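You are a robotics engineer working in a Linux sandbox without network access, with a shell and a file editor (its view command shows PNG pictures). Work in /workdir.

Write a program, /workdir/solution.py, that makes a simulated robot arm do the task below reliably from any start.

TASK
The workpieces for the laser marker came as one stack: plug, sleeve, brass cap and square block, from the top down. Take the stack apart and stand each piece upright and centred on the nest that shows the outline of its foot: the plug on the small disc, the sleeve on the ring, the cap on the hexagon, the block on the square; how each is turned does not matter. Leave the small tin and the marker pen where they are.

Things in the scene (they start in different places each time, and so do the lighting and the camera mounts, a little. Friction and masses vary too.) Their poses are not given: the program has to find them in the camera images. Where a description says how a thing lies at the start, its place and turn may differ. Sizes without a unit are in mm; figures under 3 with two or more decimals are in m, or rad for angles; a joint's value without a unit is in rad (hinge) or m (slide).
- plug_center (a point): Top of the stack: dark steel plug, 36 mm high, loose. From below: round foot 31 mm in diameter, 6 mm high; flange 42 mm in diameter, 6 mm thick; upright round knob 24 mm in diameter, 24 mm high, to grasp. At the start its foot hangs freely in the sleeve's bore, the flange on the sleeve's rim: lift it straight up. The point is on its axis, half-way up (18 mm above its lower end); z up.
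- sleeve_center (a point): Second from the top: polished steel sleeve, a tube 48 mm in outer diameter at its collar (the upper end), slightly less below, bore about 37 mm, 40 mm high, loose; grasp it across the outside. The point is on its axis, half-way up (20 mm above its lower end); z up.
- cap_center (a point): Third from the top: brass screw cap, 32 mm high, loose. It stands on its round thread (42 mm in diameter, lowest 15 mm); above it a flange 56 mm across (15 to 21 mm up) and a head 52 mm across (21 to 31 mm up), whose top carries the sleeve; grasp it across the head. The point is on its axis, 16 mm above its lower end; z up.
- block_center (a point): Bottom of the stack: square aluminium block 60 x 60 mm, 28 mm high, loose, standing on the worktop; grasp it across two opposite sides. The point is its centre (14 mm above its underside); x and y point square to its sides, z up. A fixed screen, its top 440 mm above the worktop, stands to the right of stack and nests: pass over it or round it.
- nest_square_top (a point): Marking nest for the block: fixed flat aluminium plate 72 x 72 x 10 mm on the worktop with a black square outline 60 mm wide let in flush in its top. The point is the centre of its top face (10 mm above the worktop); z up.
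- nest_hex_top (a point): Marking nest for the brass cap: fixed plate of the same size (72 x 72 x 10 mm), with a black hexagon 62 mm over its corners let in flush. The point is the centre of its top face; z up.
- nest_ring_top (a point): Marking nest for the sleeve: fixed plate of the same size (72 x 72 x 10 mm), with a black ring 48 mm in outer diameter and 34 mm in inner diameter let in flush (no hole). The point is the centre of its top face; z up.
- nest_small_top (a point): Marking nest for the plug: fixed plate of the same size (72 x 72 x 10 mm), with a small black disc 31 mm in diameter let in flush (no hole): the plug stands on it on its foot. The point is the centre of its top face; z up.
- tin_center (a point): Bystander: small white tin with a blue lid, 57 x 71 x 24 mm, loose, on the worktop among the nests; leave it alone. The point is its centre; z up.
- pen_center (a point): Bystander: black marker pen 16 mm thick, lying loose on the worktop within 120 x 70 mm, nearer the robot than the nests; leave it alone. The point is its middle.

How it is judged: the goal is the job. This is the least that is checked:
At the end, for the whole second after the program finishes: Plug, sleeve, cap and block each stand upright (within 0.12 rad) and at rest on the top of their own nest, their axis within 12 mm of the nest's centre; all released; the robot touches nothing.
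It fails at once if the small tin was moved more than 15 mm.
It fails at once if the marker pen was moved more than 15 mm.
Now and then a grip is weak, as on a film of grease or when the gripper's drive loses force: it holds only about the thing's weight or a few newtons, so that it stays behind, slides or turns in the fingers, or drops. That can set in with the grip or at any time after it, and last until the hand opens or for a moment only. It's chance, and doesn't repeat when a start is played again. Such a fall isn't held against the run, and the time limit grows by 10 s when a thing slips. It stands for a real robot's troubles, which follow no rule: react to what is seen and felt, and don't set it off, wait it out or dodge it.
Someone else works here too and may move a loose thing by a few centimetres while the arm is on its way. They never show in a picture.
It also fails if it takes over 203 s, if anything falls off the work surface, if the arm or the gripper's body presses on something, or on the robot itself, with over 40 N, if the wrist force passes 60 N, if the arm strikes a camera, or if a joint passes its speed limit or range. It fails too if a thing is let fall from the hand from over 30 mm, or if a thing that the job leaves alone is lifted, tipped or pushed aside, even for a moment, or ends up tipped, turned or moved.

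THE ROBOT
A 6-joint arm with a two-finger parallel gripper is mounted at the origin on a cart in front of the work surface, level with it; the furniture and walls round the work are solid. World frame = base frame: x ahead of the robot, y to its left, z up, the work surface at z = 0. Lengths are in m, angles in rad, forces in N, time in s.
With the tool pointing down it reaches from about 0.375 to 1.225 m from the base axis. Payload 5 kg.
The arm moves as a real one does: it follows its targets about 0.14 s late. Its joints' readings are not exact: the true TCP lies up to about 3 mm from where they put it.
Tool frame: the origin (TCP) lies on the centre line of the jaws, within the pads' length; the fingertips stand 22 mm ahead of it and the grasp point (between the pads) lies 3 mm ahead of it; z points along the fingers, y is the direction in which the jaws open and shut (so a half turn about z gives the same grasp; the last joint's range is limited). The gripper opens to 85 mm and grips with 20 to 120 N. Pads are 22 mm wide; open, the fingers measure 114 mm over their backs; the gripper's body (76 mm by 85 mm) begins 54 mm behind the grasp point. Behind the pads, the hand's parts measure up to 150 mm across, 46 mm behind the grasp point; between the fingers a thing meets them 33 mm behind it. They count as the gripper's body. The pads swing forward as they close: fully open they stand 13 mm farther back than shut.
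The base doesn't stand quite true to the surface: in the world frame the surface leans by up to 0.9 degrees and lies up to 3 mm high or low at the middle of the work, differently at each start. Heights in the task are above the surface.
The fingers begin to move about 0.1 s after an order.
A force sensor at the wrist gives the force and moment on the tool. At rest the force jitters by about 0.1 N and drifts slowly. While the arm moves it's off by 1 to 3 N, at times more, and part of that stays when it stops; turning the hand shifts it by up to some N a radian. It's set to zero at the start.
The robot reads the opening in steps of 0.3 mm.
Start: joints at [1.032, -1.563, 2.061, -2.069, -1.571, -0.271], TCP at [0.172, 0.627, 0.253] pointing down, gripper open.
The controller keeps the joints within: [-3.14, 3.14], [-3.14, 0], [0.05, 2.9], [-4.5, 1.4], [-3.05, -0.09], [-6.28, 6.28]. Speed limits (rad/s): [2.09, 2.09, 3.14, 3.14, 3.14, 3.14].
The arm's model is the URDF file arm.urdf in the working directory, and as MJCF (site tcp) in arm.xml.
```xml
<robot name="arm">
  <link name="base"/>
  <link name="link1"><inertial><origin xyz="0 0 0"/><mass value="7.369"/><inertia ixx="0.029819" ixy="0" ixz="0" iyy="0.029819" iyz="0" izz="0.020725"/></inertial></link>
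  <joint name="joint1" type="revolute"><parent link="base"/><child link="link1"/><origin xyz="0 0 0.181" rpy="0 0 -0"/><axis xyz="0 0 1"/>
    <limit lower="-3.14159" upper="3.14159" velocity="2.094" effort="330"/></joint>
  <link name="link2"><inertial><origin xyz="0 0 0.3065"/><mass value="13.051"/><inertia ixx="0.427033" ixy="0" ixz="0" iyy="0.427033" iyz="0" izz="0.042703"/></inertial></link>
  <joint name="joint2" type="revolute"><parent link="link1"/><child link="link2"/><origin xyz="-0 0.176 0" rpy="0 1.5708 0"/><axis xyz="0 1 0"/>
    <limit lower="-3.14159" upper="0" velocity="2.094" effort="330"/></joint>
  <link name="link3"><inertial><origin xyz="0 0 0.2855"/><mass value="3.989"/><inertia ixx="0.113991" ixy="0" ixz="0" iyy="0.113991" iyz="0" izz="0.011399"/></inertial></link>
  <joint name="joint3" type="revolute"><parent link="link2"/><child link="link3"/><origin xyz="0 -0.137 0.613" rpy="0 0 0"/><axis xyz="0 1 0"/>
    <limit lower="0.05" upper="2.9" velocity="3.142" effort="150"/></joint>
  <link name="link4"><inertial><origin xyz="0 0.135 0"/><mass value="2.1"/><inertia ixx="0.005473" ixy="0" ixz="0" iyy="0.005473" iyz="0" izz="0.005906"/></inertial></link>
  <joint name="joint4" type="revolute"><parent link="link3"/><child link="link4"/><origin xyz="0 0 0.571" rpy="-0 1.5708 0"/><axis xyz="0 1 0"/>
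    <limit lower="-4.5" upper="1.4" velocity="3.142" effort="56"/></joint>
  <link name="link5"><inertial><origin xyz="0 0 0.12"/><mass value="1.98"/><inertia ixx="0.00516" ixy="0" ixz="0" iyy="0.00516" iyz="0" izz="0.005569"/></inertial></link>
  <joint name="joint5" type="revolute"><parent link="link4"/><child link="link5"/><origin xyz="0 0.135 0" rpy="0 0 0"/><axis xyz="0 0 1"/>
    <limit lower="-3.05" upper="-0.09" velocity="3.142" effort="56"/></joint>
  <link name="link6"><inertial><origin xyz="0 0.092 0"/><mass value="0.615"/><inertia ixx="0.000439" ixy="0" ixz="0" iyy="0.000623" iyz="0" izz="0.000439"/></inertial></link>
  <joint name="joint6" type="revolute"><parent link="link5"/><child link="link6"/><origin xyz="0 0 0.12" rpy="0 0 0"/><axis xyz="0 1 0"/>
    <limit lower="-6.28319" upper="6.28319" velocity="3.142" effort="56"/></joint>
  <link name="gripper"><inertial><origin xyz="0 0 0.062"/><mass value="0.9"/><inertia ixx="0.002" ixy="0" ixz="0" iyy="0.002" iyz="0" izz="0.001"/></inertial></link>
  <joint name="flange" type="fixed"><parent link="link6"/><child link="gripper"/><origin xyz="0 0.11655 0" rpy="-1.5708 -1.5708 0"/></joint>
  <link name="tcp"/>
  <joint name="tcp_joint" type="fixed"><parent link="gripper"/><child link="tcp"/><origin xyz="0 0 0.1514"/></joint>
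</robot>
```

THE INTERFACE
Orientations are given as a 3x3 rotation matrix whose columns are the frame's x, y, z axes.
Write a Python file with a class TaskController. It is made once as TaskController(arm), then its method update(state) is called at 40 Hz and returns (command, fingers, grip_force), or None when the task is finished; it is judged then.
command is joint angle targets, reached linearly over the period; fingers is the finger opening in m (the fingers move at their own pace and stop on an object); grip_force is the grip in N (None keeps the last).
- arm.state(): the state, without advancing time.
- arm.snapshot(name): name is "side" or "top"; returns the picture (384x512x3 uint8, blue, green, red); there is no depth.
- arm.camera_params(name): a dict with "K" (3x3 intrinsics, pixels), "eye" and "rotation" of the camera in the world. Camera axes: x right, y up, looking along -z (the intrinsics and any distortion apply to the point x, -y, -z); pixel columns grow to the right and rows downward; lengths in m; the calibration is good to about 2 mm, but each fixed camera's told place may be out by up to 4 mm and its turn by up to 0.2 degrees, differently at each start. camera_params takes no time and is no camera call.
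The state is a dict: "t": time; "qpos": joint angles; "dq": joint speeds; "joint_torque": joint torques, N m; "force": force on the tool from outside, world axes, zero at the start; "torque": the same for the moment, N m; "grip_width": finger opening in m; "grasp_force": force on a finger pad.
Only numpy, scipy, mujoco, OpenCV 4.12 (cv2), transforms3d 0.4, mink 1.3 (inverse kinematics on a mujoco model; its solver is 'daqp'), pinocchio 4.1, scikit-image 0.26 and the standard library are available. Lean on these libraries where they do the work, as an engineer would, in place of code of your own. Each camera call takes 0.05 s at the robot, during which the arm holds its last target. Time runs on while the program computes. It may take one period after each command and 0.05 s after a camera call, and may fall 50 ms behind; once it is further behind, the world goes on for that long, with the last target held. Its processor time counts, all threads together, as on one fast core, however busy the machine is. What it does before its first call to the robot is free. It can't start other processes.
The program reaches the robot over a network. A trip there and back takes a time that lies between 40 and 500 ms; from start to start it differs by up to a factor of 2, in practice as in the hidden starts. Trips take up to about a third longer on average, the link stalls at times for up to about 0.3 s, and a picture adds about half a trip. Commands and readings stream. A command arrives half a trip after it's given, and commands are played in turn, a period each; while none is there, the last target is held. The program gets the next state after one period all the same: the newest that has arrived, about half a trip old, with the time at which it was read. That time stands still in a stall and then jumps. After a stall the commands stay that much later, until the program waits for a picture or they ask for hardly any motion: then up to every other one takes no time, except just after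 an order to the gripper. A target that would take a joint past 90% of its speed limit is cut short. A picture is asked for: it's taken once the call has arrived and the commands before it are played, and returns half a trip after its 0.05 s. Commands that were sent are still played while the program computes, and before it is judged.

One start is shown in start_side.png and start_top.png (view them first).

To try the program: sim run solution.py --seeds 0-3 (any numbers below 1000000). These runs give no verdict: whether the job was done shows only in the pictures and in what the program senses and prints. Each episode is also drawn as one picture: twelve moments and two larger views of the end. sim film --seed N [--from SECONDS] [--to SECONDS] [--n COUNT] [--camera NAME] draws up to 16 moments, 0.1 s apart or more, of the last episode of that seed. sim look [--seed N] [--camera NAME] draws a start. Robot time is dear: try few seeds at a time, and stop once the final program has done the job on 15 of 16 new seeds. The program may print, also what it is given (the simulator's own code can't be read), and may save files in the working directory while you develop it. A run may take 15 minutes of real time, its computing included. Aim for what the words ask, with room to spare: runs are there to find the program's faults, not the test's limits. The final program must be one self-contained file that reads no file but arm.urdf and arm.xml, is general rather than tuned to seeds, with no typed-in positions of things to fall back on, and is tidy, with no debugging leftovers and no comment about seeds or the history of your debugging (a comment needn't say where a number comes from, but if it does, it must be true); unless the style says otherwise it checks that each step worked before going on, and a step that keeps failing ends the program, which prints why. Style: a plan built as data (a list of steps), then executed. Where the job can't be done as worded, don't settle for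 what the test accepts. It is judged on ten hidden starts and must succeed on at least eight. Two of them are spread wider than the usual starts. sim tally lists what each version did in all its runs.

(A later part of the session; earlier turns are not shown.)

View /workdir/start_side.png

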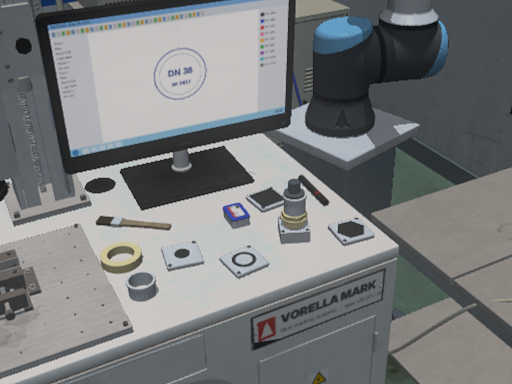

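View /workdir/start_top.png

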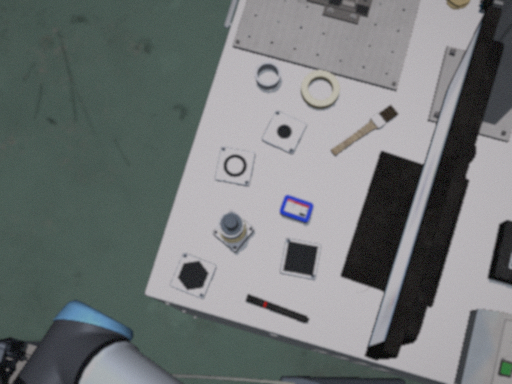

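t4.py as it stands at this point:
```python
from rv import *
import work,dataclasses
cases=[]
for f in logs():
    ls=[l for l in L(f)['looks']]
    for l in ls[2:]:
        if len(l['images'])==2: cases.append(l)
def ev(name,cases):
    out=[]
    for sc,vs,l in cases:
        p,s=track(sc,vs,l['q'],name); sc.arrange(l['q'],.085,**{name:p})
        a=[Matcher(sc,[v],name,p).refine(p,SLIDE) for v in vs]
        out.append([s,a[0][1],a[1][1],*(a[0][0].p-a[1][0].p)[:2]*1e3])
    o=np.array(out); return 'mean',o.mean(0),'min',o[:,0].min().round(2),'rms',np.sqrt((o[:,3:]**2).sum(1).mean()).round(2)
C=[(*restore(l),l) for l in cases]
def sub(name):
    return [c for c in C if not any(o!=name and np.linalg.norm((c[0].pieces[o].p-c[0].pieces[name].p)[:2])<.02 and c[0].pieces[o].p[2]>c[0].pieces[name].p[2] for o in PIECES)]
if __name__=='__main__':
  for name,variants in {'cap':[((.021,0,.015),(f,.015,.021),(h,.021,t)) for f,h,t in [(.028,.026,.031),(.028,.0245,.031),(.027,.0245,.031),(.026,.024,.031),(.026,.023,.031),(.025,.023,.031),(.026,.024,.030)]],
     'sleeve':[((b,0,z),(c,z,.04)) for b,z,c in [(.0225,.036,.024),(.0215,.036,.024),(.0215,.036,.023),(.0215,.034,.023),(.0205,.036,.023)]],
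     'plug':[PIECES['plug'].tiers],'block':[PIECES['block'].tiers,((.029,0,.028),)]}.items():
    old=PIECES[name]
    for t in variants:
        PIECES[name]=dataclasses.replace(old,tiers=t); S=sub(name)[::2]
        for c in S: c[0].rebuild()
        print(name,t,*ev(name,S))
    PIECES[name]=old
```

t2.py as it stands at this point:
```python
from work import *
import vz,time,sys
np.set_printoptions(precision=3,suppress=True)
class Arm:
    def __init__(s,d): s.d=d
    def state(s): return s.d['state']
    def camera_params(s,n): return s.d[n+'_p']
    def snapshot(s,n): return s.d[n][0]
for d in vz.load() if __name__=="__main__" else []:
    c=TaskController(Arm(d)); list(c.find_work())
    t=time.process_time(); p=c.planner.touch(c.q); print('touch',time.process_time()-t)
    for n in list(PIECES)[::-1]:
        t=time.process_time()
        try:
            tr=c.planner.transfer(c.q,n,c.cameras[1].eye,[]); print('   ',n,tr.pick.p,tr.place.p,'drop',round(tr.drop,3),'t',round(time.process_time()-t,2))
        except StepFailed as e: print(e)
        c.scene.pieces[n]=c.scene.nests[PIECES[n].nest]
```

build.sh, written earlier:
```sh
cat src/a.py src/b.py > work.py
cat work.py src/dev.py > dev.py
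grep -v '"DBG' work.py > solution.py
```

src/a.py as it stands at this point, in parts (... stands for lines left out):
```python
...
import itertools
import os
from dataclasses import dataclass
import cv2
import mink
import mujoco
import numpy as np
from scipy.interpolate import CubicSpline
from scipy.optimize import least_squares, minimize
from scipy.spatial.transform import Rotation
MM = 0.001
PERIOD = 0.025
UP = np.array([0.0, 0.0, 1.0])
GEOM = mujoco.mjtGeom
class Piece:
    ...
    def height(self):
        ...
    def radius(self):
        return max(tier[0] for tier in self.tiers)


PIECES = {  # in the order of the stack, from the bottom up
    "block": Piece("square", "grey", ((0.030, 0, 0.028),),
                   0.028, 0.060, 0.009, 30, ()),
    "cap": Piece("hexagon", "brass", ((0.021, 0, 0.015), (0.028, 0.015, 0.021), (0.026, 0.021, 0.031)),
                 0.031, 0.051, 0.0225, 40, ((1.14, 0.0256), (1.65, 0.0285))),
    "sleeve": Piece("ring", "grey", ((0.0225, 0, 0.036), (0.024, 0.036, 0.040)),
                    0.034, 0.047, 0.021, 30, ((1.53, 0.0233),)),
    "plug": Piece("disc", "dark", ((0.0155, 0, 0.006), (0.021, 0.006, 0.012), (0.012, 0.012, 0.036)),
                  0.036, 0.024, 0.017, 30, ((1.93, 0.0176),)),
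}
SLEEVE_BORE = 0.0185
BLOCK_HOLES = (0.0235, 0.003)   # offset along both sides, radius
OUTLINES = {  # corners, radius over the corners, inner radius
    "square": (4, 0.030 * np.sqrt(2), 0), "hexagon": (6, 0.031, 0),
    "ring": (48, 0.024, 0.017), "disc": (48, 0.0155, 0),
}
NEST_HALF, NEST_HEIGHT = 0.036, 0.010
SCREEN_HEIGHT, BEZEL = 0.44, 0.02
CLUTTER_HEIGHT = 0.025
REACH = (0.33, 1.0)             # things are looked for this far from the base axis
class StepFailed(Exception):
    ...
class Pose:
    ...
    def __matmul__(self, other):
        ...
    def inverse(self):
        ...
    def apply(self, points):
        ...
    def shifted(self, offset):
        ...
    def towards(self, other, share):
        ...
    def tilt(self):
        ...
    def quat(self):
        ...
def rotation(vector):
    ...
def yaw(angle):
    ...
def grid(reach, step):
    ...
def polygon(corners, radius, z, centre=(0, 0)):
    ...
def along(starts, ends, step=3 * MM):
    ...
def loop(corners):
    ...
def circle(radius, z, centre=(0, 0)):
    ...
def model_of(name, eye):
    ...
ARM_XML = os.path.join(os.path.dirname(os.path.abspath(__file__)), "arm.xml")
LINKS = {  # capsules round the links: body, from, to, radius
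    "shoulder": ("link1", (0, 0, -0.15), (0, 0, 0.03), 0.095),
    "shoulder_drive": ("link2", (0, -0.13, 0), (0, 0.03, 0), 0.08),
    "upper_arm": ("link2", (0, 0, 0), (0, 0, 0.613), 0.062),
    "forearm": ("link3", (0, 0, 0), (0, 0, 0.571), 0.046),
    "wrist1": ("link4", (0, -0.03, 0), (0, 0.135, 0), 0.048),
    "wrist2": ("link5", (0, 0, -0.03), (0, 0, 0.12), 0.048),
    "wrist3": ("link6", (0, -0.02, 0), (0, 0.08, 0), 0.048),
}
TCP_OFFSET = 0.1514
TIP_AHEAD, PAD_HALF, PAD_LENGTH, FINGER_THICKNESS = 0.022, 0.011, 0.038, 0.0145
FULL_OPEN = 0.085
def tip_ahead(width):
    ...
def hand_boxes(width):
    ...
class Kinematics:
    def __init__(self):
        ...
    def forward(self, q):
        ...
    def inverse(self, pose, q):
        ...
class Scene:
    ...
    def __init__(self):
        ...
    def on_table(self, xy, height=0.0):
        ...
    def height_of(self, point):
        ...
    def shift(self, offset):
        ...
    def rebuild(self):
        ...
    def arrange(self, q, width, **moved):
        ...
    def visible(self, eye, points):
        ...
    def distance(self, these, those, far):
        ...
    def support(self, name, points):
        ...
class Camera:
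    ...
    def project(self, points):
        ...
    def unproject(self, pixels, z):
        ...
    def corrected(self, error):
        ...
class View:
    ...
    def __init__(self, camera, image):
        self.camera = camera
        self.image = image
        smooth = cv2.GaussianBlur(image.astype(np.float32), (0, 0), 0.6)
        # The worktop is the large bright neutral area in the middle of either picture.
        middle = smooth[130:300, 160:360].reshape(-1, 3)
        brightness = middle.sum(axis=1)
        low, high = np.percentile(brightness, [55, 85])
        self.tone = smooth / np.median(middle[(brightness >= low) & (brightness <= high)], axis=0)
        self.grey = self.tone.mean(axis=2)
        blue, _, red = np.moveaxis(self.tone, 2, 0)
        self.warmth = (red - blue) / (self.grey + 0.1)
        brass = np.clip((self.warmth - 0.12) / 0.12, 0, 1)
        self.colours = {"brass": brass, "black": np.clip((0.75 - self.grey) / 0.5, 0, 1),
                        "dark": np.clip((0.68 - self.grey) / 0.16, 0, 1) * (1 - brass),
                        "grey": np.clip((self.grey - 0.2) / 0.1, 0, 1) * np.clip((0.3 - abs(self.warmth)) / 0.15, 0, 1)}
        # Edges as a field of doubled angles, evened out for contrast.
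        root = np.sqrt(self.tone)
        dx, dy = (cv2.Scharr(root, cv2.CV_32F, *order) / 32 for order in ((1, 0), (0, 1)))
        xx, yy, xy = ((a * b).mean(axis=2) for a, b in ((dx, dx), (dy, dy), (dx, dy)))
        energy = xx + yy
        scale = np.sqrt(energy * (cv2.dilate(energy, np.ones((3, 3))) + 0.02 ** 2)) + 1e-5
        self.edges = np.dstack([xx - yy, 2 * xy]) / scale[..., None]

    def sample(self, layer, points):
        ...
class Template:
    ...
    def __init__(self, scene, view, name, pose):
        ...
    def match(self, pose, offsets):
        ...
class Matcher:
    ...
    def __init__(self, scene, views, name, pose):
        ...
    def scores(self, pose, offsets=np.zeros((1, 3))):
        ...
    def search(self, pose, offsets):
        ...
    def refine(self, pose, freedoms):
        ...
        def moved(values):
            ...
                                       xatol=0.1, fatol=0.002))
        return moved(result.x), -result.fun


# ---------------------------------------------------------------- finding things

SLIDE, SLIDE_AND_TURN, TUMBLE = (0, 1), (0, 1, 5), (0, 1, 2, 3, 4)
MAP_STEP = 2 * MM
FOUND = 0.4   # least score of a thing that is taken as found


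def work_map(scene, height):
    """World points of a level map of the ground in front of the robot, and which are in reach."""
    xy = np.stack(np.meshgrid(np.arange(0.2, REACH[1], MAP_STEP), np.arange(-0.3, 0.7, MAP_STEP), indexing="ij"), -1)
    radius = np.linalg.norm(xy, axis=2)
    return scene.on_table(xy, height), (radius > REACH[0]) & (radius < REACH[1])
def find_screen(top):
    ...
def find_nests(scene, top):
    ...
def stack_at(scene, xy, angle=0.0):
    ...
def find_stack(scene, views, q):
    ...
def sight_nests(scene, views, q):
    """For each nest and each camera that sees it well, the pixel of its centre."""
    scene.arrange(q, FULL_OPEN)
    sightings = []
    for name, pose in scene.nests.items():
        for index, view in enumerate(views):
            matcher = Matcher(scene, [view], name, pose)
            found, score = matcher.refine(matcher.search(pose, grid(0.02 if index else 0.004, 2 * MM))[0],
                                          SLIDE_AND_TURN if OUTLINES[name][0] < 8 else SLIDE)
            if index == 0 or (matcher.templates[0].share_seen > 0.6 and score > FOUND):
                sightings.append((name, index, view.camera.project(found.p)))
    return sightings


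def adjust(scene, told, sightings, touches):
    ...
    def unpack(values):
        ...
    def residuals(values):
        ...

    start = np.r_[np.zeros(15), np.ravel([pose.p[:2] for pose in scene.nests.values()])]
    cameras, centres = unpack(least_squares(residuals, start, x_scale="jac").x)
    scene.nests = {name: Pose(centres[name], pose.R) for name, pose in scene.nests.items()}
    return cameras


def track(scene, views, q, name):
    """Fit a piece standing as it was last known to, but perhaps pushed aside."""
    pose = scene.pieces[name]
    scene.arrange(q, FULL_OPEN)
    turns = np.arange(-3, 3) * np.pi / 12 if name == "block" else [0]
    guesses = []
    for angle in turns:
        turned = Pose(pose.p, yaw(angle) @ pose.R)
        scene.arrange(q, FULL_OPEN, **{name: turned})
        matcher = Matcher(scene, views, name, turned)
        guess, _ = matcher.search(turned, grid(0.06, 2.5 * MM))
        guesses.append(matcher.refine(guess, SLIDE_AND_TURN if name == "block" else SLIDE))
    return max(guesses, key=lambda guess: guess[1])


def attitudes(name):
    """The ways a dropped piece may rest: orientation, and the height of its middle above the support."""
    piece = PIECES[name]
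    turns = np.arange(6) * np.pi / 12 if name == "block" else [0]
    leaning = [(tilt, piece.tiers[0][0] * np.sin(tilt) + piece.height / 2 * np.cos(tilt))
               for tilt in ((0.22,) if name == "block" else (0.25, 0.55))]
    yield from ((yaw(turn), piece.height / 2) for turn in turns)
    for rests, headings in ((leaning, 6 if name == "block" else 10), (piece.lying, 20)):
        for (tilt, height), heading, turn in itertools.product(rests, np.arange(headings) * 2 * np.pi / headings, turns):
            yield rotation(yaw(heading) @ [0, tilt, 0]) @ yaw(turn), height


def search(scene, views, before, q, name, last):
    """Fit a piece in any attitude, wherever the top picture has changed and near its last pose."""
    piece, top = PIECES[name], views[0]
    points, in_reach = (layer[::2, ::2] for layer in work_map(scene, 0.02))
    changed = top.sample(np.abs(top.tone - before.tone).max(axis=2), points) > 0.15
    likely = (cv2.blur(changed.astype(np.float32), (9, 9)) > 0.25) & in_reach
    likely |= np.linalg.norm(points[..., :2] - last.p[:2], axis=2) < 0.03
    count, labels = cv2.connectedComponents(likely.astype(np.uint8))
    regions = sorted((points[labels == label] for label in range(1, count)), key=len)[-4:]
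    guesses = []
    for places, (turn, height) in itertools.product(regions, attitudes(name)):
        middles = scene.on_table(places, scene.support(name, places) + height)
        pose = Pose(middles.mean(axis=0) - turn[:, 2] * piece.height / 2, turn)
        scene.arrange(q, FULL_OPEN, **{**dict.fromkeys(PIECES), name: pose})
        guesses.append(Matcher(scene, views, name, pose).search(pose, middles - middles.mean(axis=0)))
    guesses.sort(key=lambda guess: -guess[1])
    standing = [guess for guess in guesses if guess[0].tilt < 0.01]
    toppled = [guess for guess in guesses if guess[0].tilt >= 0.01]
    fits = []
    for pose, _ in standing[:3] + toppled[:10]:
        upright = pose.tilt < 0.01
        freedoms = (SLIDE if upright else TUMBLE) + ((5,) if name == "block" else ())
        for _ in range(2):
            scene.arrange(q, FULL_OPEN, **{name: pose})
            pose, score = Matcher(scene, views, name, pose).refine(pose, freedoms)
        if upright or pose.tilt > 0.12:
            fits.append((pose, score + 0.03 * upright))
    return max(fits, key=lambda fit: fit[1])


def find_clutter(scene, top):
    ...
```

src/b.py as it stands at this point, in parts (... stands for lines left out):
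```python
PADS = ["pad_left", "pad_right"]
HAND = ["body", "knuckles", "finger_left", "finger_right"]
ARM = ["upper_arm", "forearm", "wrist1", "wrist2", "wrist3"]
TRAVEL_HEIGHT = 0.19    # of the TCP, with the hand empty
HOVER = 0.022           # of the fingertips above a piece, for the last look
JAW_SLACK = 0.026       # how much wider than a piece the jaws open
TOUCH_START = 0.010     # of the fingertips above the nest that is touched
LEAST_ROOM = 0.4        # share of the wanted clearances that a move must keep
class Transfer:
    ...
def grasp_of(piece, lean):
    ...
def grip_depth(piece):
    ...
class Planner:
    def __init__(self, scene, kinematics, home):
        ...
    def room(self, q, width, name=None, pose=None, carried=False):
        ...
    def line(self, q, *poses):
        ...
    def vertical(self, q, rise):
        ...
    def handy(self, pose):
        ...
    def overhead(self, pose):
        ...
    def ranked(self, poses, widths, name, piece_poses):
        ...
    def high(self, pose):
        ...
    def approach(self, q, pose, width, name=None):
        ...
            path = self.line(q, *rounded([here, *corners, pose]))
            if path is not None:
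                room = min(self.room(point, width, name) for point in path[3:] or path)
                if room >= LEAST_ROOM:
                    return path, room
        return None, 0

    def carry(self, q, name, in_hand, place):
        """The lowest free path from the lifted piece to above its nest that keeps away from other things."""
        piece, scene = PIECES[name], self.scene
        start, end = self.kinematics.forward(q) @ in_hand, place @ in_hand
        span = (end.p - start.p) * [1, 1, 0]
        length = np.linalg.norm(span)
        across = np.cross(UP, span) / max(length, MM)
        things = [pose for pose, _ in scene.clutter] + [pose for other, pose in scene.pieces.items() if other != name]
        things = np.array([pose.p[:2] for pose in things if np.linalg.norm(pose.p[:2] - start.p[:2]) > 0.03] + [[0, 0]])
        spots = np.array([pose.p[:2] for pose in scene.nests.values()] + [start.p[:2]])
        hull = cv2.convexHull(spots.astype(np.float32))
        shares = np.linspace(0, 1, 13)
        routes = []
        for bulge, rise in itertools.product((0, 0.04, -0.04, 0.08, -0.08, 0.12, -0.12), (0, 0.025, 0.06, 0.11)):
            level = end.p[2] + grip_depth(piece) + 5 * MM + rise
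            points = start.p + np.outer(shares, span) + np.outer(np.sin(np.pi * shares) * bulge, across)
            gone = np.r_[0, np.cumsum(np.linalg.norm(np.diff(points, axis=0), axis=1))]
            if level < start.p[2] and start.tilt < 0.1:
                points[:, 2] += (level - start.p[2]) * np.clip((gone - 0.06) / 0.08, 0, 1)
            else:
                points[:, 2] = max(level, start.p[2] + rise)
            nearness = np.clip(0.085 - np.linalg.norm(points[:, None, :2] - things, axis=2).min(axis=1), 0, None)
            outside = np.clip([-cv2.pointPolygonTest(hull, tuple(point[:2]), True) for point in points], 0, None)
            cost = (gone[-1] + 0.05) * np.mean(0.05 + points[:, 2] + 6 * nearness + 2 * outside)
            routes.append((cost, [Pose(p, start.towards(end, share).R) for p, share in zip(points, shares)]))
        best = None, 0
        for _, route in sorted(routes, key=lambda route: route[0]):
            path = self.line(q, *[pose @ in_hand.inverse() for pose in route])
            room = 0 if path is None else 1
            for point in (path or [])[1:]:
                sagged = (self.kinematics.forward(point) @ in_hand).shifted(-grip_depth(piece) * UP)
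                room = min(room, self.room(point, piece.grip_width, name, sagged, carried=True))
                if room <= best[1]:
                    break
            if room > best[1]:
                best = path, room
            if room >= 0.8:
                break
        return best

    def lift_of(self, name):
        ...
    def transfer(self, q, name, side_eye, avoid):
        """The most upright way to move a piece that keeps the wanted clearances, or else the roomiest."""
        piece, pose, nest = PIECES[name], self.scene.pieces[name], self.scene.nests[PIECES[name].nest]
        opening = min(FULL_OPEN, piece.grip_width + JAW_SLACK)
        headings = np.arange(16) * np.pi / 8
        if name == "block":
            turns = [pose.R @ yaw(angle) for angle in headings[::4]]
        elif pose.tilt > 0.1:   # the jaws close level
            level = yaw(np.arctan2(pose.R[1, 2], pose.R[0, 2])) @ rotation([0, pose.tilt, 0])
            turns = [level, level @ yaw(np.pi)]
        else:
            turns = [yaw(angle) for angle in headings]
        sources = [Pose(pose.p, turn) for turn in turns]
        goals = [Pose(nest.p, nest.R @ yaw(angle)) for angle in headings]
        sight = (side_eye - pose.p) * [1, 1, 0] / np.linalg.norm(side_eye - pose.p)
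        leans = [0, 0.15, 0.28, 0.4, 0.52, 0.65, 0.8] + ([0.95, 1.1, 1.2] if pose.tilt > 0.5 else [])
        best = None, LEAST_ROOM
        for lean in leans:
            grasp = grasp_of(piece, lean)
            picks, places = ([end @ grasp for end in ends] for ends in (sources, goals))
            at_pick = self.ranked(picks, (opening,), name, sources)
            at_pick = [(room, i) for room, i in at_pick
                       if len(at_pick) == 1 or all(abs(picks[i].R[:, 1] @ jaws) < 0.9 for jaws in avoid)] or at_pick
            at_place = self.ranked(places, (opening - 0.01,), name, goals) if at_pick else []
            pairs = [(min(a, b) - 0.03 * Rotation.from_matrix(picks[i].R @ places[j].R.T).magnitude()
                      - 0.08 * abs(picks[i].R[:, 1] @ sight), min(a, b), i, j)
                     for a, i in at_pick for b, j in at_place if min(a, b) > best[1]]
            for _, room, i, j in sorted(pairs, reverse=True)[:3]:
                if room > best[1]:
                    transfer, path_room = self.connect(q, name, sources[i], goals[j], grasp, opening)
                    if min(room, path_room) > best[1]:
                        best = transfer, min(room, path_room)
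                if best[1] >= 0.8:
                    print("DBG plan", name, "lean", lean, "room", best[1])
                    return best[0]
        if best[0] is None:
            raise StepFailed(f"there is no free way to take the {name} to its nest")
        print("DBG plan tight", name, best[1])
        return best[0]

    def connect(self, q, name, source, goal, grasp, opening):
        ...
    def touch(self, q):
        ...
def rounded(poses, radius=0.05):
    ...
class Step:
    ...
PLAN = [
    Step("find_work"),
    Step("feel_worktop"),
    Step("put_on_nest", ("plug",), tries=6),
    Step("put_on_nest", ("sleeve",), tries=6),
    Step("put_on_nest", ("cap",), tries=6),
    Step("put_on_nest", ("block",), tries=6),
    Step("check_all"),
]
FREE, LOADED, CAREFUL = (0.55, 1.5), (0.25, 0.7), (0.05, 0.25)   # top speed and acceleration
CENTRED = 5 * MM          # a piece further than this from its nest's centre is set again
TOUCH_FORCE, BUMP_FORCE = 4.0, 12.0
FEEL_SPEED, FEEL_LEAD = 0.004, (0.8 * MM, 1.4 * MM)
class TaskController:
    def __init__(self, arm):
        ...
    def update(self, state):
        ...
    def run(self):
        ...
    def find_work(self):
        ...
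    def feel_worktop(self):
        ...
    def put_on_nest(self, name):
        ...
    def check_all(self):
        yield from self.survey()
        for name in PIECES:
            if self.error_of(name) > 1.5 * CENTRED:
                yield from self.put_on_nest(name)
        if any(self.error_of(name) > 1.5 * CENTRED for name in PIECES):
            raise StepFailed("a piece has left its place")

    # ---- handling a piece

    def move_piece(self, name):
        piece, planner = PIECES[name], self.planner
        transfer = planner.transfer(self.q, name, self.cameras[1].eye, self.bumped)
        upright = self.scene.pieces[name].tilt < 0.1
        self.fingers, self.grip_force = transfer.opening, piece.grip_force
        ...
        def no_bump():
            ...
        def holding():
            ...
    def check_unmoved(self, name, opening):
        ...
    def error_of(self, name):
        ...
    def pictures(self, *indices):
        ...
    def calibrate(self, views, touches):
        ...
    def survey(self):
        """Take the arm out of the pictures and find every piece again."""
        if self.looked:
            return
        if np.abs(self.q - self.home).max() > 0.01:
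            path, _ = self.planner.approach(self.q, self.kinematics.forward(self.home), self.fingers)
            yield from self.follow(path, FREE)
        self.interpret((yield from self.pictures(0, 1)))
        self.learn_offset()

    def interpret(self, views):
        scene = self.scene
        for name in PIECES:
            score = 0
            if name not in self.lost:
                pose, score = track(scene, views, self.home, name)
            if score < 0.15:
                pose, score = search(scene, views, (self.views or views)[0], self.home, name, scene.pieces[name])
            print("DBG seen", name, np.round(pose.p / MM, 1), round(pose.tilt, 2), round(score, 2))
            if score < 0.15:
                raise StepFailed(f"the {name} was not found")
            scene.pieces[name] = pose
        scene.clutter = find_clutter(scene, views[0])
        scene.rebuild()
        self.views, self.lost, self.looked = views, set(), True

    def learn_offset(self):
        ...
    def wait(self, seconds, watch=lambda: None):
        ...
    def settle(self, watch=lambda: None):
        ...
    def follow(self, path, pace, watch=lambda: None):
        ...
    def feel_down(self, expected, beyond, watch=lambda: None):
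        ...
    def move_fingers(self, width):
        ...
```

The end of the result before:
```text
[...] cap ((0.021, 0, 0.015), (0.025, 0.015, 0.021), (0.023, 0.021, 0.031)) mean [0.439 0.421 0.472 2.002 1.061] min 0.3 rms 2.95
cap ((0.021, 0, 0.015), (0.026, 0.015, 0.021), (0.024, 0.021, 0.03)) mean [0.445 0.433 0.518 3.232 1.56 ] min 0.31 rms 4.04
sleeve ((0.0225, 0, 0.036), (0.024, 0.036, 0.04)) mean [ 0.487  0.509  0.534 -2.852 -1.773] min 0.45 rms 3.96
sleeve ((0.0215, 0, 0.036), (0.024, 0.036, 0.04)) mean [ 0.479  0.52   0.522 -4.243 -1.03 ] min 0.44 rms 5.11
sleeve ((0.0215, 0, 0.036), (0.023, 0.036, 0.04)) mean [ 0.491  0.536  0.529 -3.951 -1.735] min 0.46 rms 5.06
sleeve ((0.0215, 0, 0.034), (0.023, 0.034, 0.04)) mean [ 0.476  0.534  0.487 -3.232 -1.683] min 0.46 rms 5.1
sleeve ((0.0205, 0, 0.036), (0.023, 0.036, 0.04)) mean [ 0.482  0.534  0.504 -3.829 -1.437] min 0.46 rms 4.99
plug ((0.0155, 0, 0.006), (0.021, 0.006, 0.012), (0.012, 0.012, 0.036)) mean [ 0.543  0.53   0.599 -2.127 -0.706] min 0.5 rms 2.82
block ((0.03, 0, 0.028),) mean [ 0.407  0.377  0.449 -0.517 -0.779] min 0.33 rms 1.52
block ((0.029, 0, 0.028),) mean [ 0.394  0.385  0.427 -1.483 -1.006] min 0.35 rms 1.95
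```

```bash
cd /workdir; cat > t5.py <<'E'
from t4 import *
import sys
def remap(v,gam,ww,sharp,g0=.02):
    root=np.dstack([v.tone**gam*(.5/gam), ww*cv2.GaussianBlur(v.warmth,(0,0),.5)])
    dx, dy = (cv2.Scharr(root, cv2.CV_32F, *o) / 32 for o in ((1, 0), (0, 1)))
    xx, yy, xy = ((a * b).sum(axis=2)/3 for a, b in ((dx, dx), (dy, dy), (dx, dy)))
    e=xx+yy; d=cv2.dilate(e,np.ones((3,3)))+g0**2
    scale=d if sharp else np.sqrt(e*d)+1e-5
    v.edges=(np.dstack([xx-yy,2*xy])/scale[...,None]).astype(np.float32)
PIECES['cap']=dataclasses.replace(PIECES['cap'],tiers=((.021,0,.015),(.027,.015,.021),(.0245,.021,.031)))
for c in C:c[0].rebuild()
for a in eval(sys.argv[1]):
    for c in C:
        for v in c[1]: remap(v,*a)
    print(a,'\n'+'\n'.join('  %s %s %s %s %s %s %s'%(n,*ev(n,sub(n)[::2])) for n in PIECES))
E
export OMP_NUM_THREADS=1; python t5.py '[(.5,0,0),(1,0,0)]' >o1 & python t5.py '[(.5,1,0),(1,1,0)]' >o2 & python t5.py '[(.5,1,1),(1,1,1,.012)]' >o3 & python t5.py '[(.75,2,0),(.75,1.2,0)]' >o4; wait; cat o1 o2 o3 o4
```

```text
(0.5, 0, 0) 
  block mean [ 0.407  0.377  0.449 -0.517 -0.779] min 0.33 rms 1.52
  cap mean [0.407 0.393 0.449 2.432 0.84 ] min 0.28 rms 3.09
  sleeve mean [ 0.487  0.509  0.534 -2.852 -1.773] min 0.45 rms 3.96
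  plug mean [ 0.543  0.53   0.599 -2.127 -0.706] min 0.5 rms 2.82
(1, 0, 0) 
  block mean [ 0.408  0.376  0.451 -0.437 -0.698] min 0.34 rms 1.28
  cap mean [0.399 0.388 0.446 2.908 1.094] min 0.27 rms 3.44
  sleeve mean [ 0.485  0.506  0.533 -2.755 -1.897] min 0.45 rms 3.97
  plug mean [ 0.518  0.511  0.568 -2.348 -1.059] min 0.48 rms 2.97
(0.5, 1, 0) 
  block mean [ 0.413  0.38   0.459 -0.586 -0.945] min 0.33 rms 1.55
  cap mean [0.522 0.538 0.524 1.738 0.974] min 0.38 rms 2.45
  sleeve mean [ 0.5    0.527  0.539 -2.637 -1.498] min 0.46 rms 3.72
  plug mean [ 0.544  0.528  0.601 -1.909 -0.708] min 0.5 rms 2.68
(1, 1, 0) 
  block mean [ 0.415  0.38   0.462 -0.625 -0.872] min 0.34 rms 1.46
  cap mean [0.534 0.547 0.538 1.715 1.15 ] min 0.39 rms 2.63
  sleeve mean [ 0.501  0.537  0.538 -3.135 -1.645] min 0.46 rms 4.38
  plug mean [ 0.52   0.509  0.573 -2.354 -1.1  ] min 0.48 rms 3.02
(0.5, 1, 1) 
  block mean [ 0.333  0.304  0.377 -0.668 -0.903] min 0.27 rms 1.55
  cap mean [0.407 0.404 0.42  1.388 0.79 ] min 0.25 rms 2.14
  sleeve mean [ 0.406  0.435  0.439 -2.576 -1.241] min 0.37 rms 3.51
  plug mean [ 0.446  0.434  0.514 -2.092 -1.192] min 0.41 rms 2.77
(1, 1, 1, 0.012) 
  block mean [ 0.357  0.328  0.4   -0.599 -0.949] min 0.29 rms 1.51
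  cap mean [0.446 0.457 0.449 1.423 0.963] min 0.3 rms 2.24
  sleeve mean [ 0.422  0.456  0.451 -2.397 -1.295] min 0.39 rms 3.42
  plug mean [ 0.44   0.448  0.495 -2.325 -1.387] min 0.41 rms 2.94
(0.75, 2, 0) 
  block mean [ 0.426  0.388  0.477 -0.637 -0.741] min 0.34 rms 1.28
  cap mean [0.559 0.566 0.562 1.344 0.988] min 0.44 rms 2.33
  sleeve mean [ 0.51   0.532  0.549 -2.524 -1.572] min 0.47 rms 3.68
  plug mean [ 0.536  0.517  0.596 -2.046 -0.731] min 0.49 rms 2.72
(0.75, 1.2, 0) 
  block mean [ 0.417  0.382  0.464 -0.635 -0.788] min 0.34 rms 1.37
  cap mean [0.542 0.557 0.544 1.667 1.09 ] min 0.4 rms 2.6
  sleeve mean [ 0.503  0.53   0.541 -2.625 -1.525] min 0.46 rms 3.79
  plug mean [ 0.535  0.52   0.591 -2.163 -0.984] min 0.49 rms 2.97
```

```bash
cd /workdir; python - <<'E'
s=open('src/a.py').read()
s=s.replace('''"cap": Piece("hexagon", "brass", ((0.021, 0, 0.015), (0.028, 0.015, 0.021), (0.026, 0.021, 0.031)),''','''# The cap's head has flats and its flange a rounded rim: these are their mean radii.
    "cap": Piece("hexagon", "brass", ((0.021, 0, 0.015), (0.027, 0.015, 0.021), (0.0245, 0.021, 0.031)),''')
s=s.replace("root = np.sqrt(self.tone)","root = np.dstack([np.sqrt(self.tone), 2 * cv2.GaussianBlur(self.warmth, (0, 0), 0.5)])")
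s=s.replace("((a * b).mean(axis=2) for","((a * b).sum(axis=2) / 3 for")
s=s.replace("root","layers")
a=s.index("def track("); b=s.index("def attitudes")
s=s[:a]+'''def track(scene, views, q, name):
    """Fit an upright piece within a few cm of where it last stood."""
    pose = scene.pieces[name]
    places = pose.p + grid(0.06, 2.5 * MM)
    places = scene.on_table(places, scene.support(name, places))
    guesses = []
    for angle in np.arange(6) * np.pi / 12 if name == "block" else [0]:
        turned = Pose(pose.p, yaw(angle))
        scene.arrange(q, FULL_OPEN, **{name: turned})
        matcher = Matcher(scene, views, name, turned)
        guess, _ = matcher.search(turned, places - pose.p)
        guesses.append(matcher.refine(guess, SLIDE_AND_TURN if name == "block" else SLIDE))
    return max(guesses, key=lambda guess: guess[1])


'''+s[b:]
s=s.replace('''FOUND = 0.4   # least score of a thing that is taken as found''','''SURE, PLAUSIBLE = 0.42, 0.25   # scores of a fit that needs no second opinion, and of the worst one accepted''').replace("score > FOUND","score > SURE")
open('src/a.py','w').write(s)

s=open('src/b.py').read()
a=s.index("        for name in PIECES:\n            score = 0"); b=s.index("        scene.clutter = find_clutter")
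s=s[:a]+'''        for name in PIECES:
            last = scene.pieces[name]
            pose, score = track(scene, views, self.home, name)
            stayed = np.linalg.norm(pose.p - last.p) < 6 * MM and score > PLAUSIBLE
            if name in self.lost or last.tilt > 0.1 or not (stayed or score > SURE):
                anywhere = search(scene, views, (self.views or views)[0], self.home, name, last)
                print("DBG search", name, np.round(pose.p / MM, 1), round(score, 2))
                pose, score = max((pose, score + UPRIGHT_BONUS), anywhere, key=lambda fit: fit[1])
            print("DBG seen", name, np.round(pose.p / MM, 1), round(pose.tilt, 2), round(score, 2))
            if score < PLAUSIBLE:
                raise StepFailed(f"the {name} was not found")
            scene.pieces[name] = pose
'''+s[b:]
s=s.replace('''            path, _ = self.planner.approach(self.q, self.kinematics.forward(self.home), self.fingers)
            yield from self.follow(path, FREE)
''','''            for path in self.planner.retreat(self.q, self.fingers):
                yield from self.follow(path, FREE)
''')
s=s.replace('''    def carry(self''','''    def retreat(self, q, width):
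        """Joint paths straight up and then home."""
        rise = max(0, TRAVEL_HEIGHT - self.kinematics.forward(q).p[2])
        for extra in (0, 0.05, 0.12):
            up = self.vertical(q, rise + extra)
            back = np.linspace(up[-1], self.home, 25)
            if min(self.room(point, width) for point in back) >= LEAST_ROOM:
                return up, back
        raise StepFailed("there is no free way out of the cameras' view")

    def carry(self''')
s=s.replace('''        best = None, LEAST_ROOM
''','''        self.scene.arrange(q, opening, **{name: nest})
        if self.scene.distance([name], [other for other in PIECES if other != name] + ["clutter"], MM) < MM:
            raise StepFailed("something is in the way on its nest")
        best = None, LEAST_ROOM
''')
open('src/b.py','w').write(s)
s=open('src/a.py').read()
s=s.replace("score + 0.03 * upright","score + UPRIGHT_BONUS * upright").replace("MAP_STEP = 2 * MM\n","MAP_STEP = 2 * MM\nUPRIGHT_BONUS = 0.03           # a tilted fit has more freedom, so it has to be better by this much\n")
open('src/a.py','w').write(s)
E
sh build.sh
cat > t6.py <<'E'
from t2 import *
import io,contextlib
rng=np.random.default_rng(int(sys.argv[1])); res={}
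for d in vz.load():
    c=TaskController(Arm(d))
    with contextlib.redirect_stdout(io.StringIO()): list(c.find_work())
    sc=c.scene
    for n in ['plug','sleeve','cap']:
        P=PIECES[n]; a=sc.pieces[n].p; b=sc.nests[P.nest].p; k=0
        while k<2:
            xy=(a+(b-a)*rng.uniform(0,1))[:2]+rng.normal(0,.03,2); tilt,h=P.lying[rng.integers(len(P.lying))]
            R=yaw(rng.uniform(0,6.28))@rotation([0,tilt,0]); sup=sc.support('block',np.array([[*xy,0]]))[0]
            pose=Pose(sc.on_table(xy,h+sup)-R[:,2]*P.height/2,R)
            sc.arrange(c.q,.085,**{n:pose})
            if sc.distance([n],[o for o in PIECES if o!=n]+['clutter'],.01)<.002 or sc.distance([n],['nests'],.01)<-.002: continue
            k+=1; sc.pieces[n]=pose; t=time.process_time(); o=io.StringIO()
            try:
                with contextlib.redirect_stdout(o): c.planner.transfer(c.q,n,c.cameras[1].eye,[])
                r=o.getvalue().strip()
            except StepFailed as e: r='FAIL '+n
            print(r,xy,R[:,2],round(time.process_time()-t,1))
        sc.pieces[n]=sc.nests[P.nest]
E
export OMP_NUM_THREADS=1; python t6.py 0 >o1 & python t6.py 1 > o2; wait; sort o1 o2
```

```text
DBG plan cap lean 0.4 room 0.9335292905384978 [0.525 0.355] [ 0.911  0.405 -0.079] 0.3
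DBG plan cap lean 0.4 room 0.9448133064645287 [0.503 0.137] [-0.069  0.906  0.418] 0.9
DBG plan cap lean 0.65 room 1.0 [0.467 0.167] [-0.73   0.679 -0.079] 0.9
DBG plan cap lean 0.65 room 1.0 [0.501 0.161] [-0.734  0.675 -0.079] 1.5
DBG plan cap lean 0.65 room 1.0 [0.525 0.243] [0.716 0.559 0.418] 0.8
DBG plan cap lean 0.95 room 1.0 [0.353 0.288] [ 0.019  0.997 -0.079] 0.4
DBG plan cap lean 1.2 room 0.9148197247460148 [0.423 0.302] [-0.774  0.628 -0.079] 0.7
DBG plan plug lean 0.8 room 1.0 [0.388 0.364] [-0.799  0.488 -0.352] 0.4
DBG plan plug lean 0.8 room 1.0 [0.46  0.258] [ 0.162  0.922 -0.352] 0.4
DBG plan plug lean 0.8 room 1.0 [0.472 0.354] [ 0.224  0.909 -0.352] 0.2
DBG plan plug lean 0.8 room 1.0 [0.485 0.324] [ 0.142  0.925 -0.352] 0.4
DBG plan plug lean 0.8 room 1.0 [0.523 0.354] [ 0.887 -0.3   -0.352] 0.2
DBG plan plug lean 0.95 room 0.9750912698795714 [0.524 0.296] [ 0.422  0.836 -0.352] 0.7
DBG plan plug lean 1.2 room 1.0 [0.66 0.16] [-0.713  0.606 -0.352] 0.4
DBG plan sleeve lean 0.28 room 0.8760340874007909 [0.522 0.219] [0.217 0.975 0.041] 0.4
DBG plan sleeve lean 0.28 room 0.9265494449291047 [0.539 0.317] [0.903 0.427 0.041] 0.3
DBG plan sleeve lean 0.4 room 1.0 [0.582 0.318] [0.001 0.999 0.041] 0.7
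DBG plan sleeve lean 0.52 room 0.8224255456343855 [0.632 0.161] [0.586 0.809 0.041] 0.4
DBG plan sleeve lean 0.52 room 1.0 [0.491 0.28 ] [ 0.996 -0.077  0.041] 0.7
DBG plan sleeve lean 0.52 room 1.0 [0.492 0.224] [ 0.984 -0.174  0.041] 0.5
DBG plan sleeve lean 0.52 room 1.0 [0.531 0.267] [0.517 0.855 0.041] 0.6
DBG plan sleeve lean 0.52 room 1.0 [0.581 0.301] [-0.756  0.654  0.041] 0.4
DBG plan sleeve lean 0.52 room 1.0 [0.674 0.283] [-0.271  0.962  0.041] 0.6
DBG plan sleeve lean 0.65 room 0.8069258017899545 [0.521 0.289] [-0.961  0.275  0.041] 0.9
DBG plan sleeve lean 0.65 room 0.8202682701737123 [0.566 0.226] [ 0.992 -0.123  0.041] 0.3
DBG plan sleeve lean 0.65 room 0.8857897462778397 [0.571 0.179] [-0.167  0.985  0.041] 0.8
DBG plan sleeve lean 0.8 room 1.0 [0.58  0.262] [ 0.991 -0.124  0.041] 0.3
DBG plan sleeve lean 1.1 room 0.9949853704751407 [0.488 0.306] [0.938 0.343 0.041] 0.9
DBG plan sleeve lean 1.1 room 1.0 [0.456 0.294] [0.61  0.791 0.041] 0.9
DBG plan tight cap 0.45606867376125904 [0.49 0.28] [ 0.319 -0.851  0.418] 0.5
DBG plan tight cap 0.5476008877444983 [0.624 0.283] [0.87  0.262 0.418] 0.5
DBG plan tight cap 0.5875760056666044 [0.559 0.152] [-0.562  0.714  0.418] 6.8
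DBG plan tight plug 0.5611408025868826 [0.549 0.242] [-0.884  0.308 -0.352] 2.5
DBG plan tight plug 0.7821631048914471 [0.441 0.377] [ 0.479  0.804 -0.352] 1.0
DBG plan tight sleeve 0.4161309542588767 [0.569 0.208] [-0.66   0.75   0.041] 0.3
DBG plan tight sleeve 0.788780724437622 [0.506 0.202] [ 0.988 -0.15   0.041] 0.7
FAIL cap [0.395 0.135] [-0.726 -0.546  0.418] 0.0
FAIL cap [0.41 0.26] [ 0.73  -0.678 -0.079] 0.0
FAIL cap [0.435 0.261] [ 0.865 -0.495 -0.079] 0.0
FAIL cap [0.473 0.256] [-0.833 -0.548 -0.079] 0.0
FAIL cap [0.488 0.219] [-0.822  0.564 -0.079] 13.3
FAIL cap [0.494 0.237] [-0.981 -0.176 -0.079] 0.0
FAIL cap [0.5   0.285] [ 0.894 -0.164  0.418] 0.0
FAIL cap [0.526 0.331] [-0.752 -0.655 -0.079] 0.0
FAIL cap [0.545 0.189] [ 0.991 -0.107 -0.079] 0.0
FAIL cap [0.556 0.303] [ 0.383 -0.92  -0.079] 0.0
FAIL cap [0.564 0.22 ] [ 0.892 -0.445 -0.079] 0.0
FAIL cap [0.57  0.238] [ 0.748 -0.659 -0.079] 0.0
FAIL cap [0.597 0.236] [ 0.985  0.153 -0.079] 0.0
FAIL cap [0.653 0.188] [0.833 0.362 0.418] 0.0
FAIL plug [0.365 0.323] [ 0.801 -0.485 -0.352] 0.0
FAIL plug [0.396 0.267] [ 0.402 -0.845 -0.352] 0.0
FAIL plug [0.432 0.189] [ 0.338  0.873 -0.352] 0.0
FAIL plug [0.496 0.189] [-0.125 -0.928 -0.352] 0.0
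FAIL plug [0.511 0.344] [-0.91  -0.221 -0.352] 0.0
FAIL plug [0.52  0.205] [ 0.898 -0.266 -0.352] 0.0
FAIL plug [0.522 0.345] [-0.827  0.438 -0.352] 0.0
FAIL plug [0.57 0.19] [-0.934 -0.062 -0.352] 0.0
FAIL plug [0.571 0.261] [-0.331 -0.876 -0.352] 0.0
FAIL plug [0.571 0.277] [ 0.028 -0.936 -0.352] 0.0
FAIL plug [0.575 0.15 ] [-0.934  0.069 -0.352] 0.0
FAIL plug [0.579 0.233] [ 0.608 -0.712 -0.352] 0.0
FAIL plug [0.58  0.228] [ 0.652  0.671 -0.352] 0.0
FAIL plug [0.662 0.157] [ 0.534 -0.769 -0.352] 0.0
FAIL plug [0.673 0.173] [ 0.13  -0.927 -0.352] 0.0
FAIL sleeve [0.445 0.298] [-0.014 -0.999  0.041] 0.0
FAIL sleeve [0.497 0.195] [-0.779  0.626  0.041] 0.0
FAIL sleeve [0.574 0.207] [ 0.652 -0.757  0.041] 0.0
FAIL sleeve [0.585 0.213] [-0.61  -0.791  0.041] 0.0
FAIL sleeve [0.585 0.301] [-0.404 -0.914  0.041] 0.0
FAIL sleeve [0.632 0.284] [0.577 0.815 0.041] 0.0
FAIL sleeve [0.634 0.295] [-0.79  -0.612  0.041] 0.0
```

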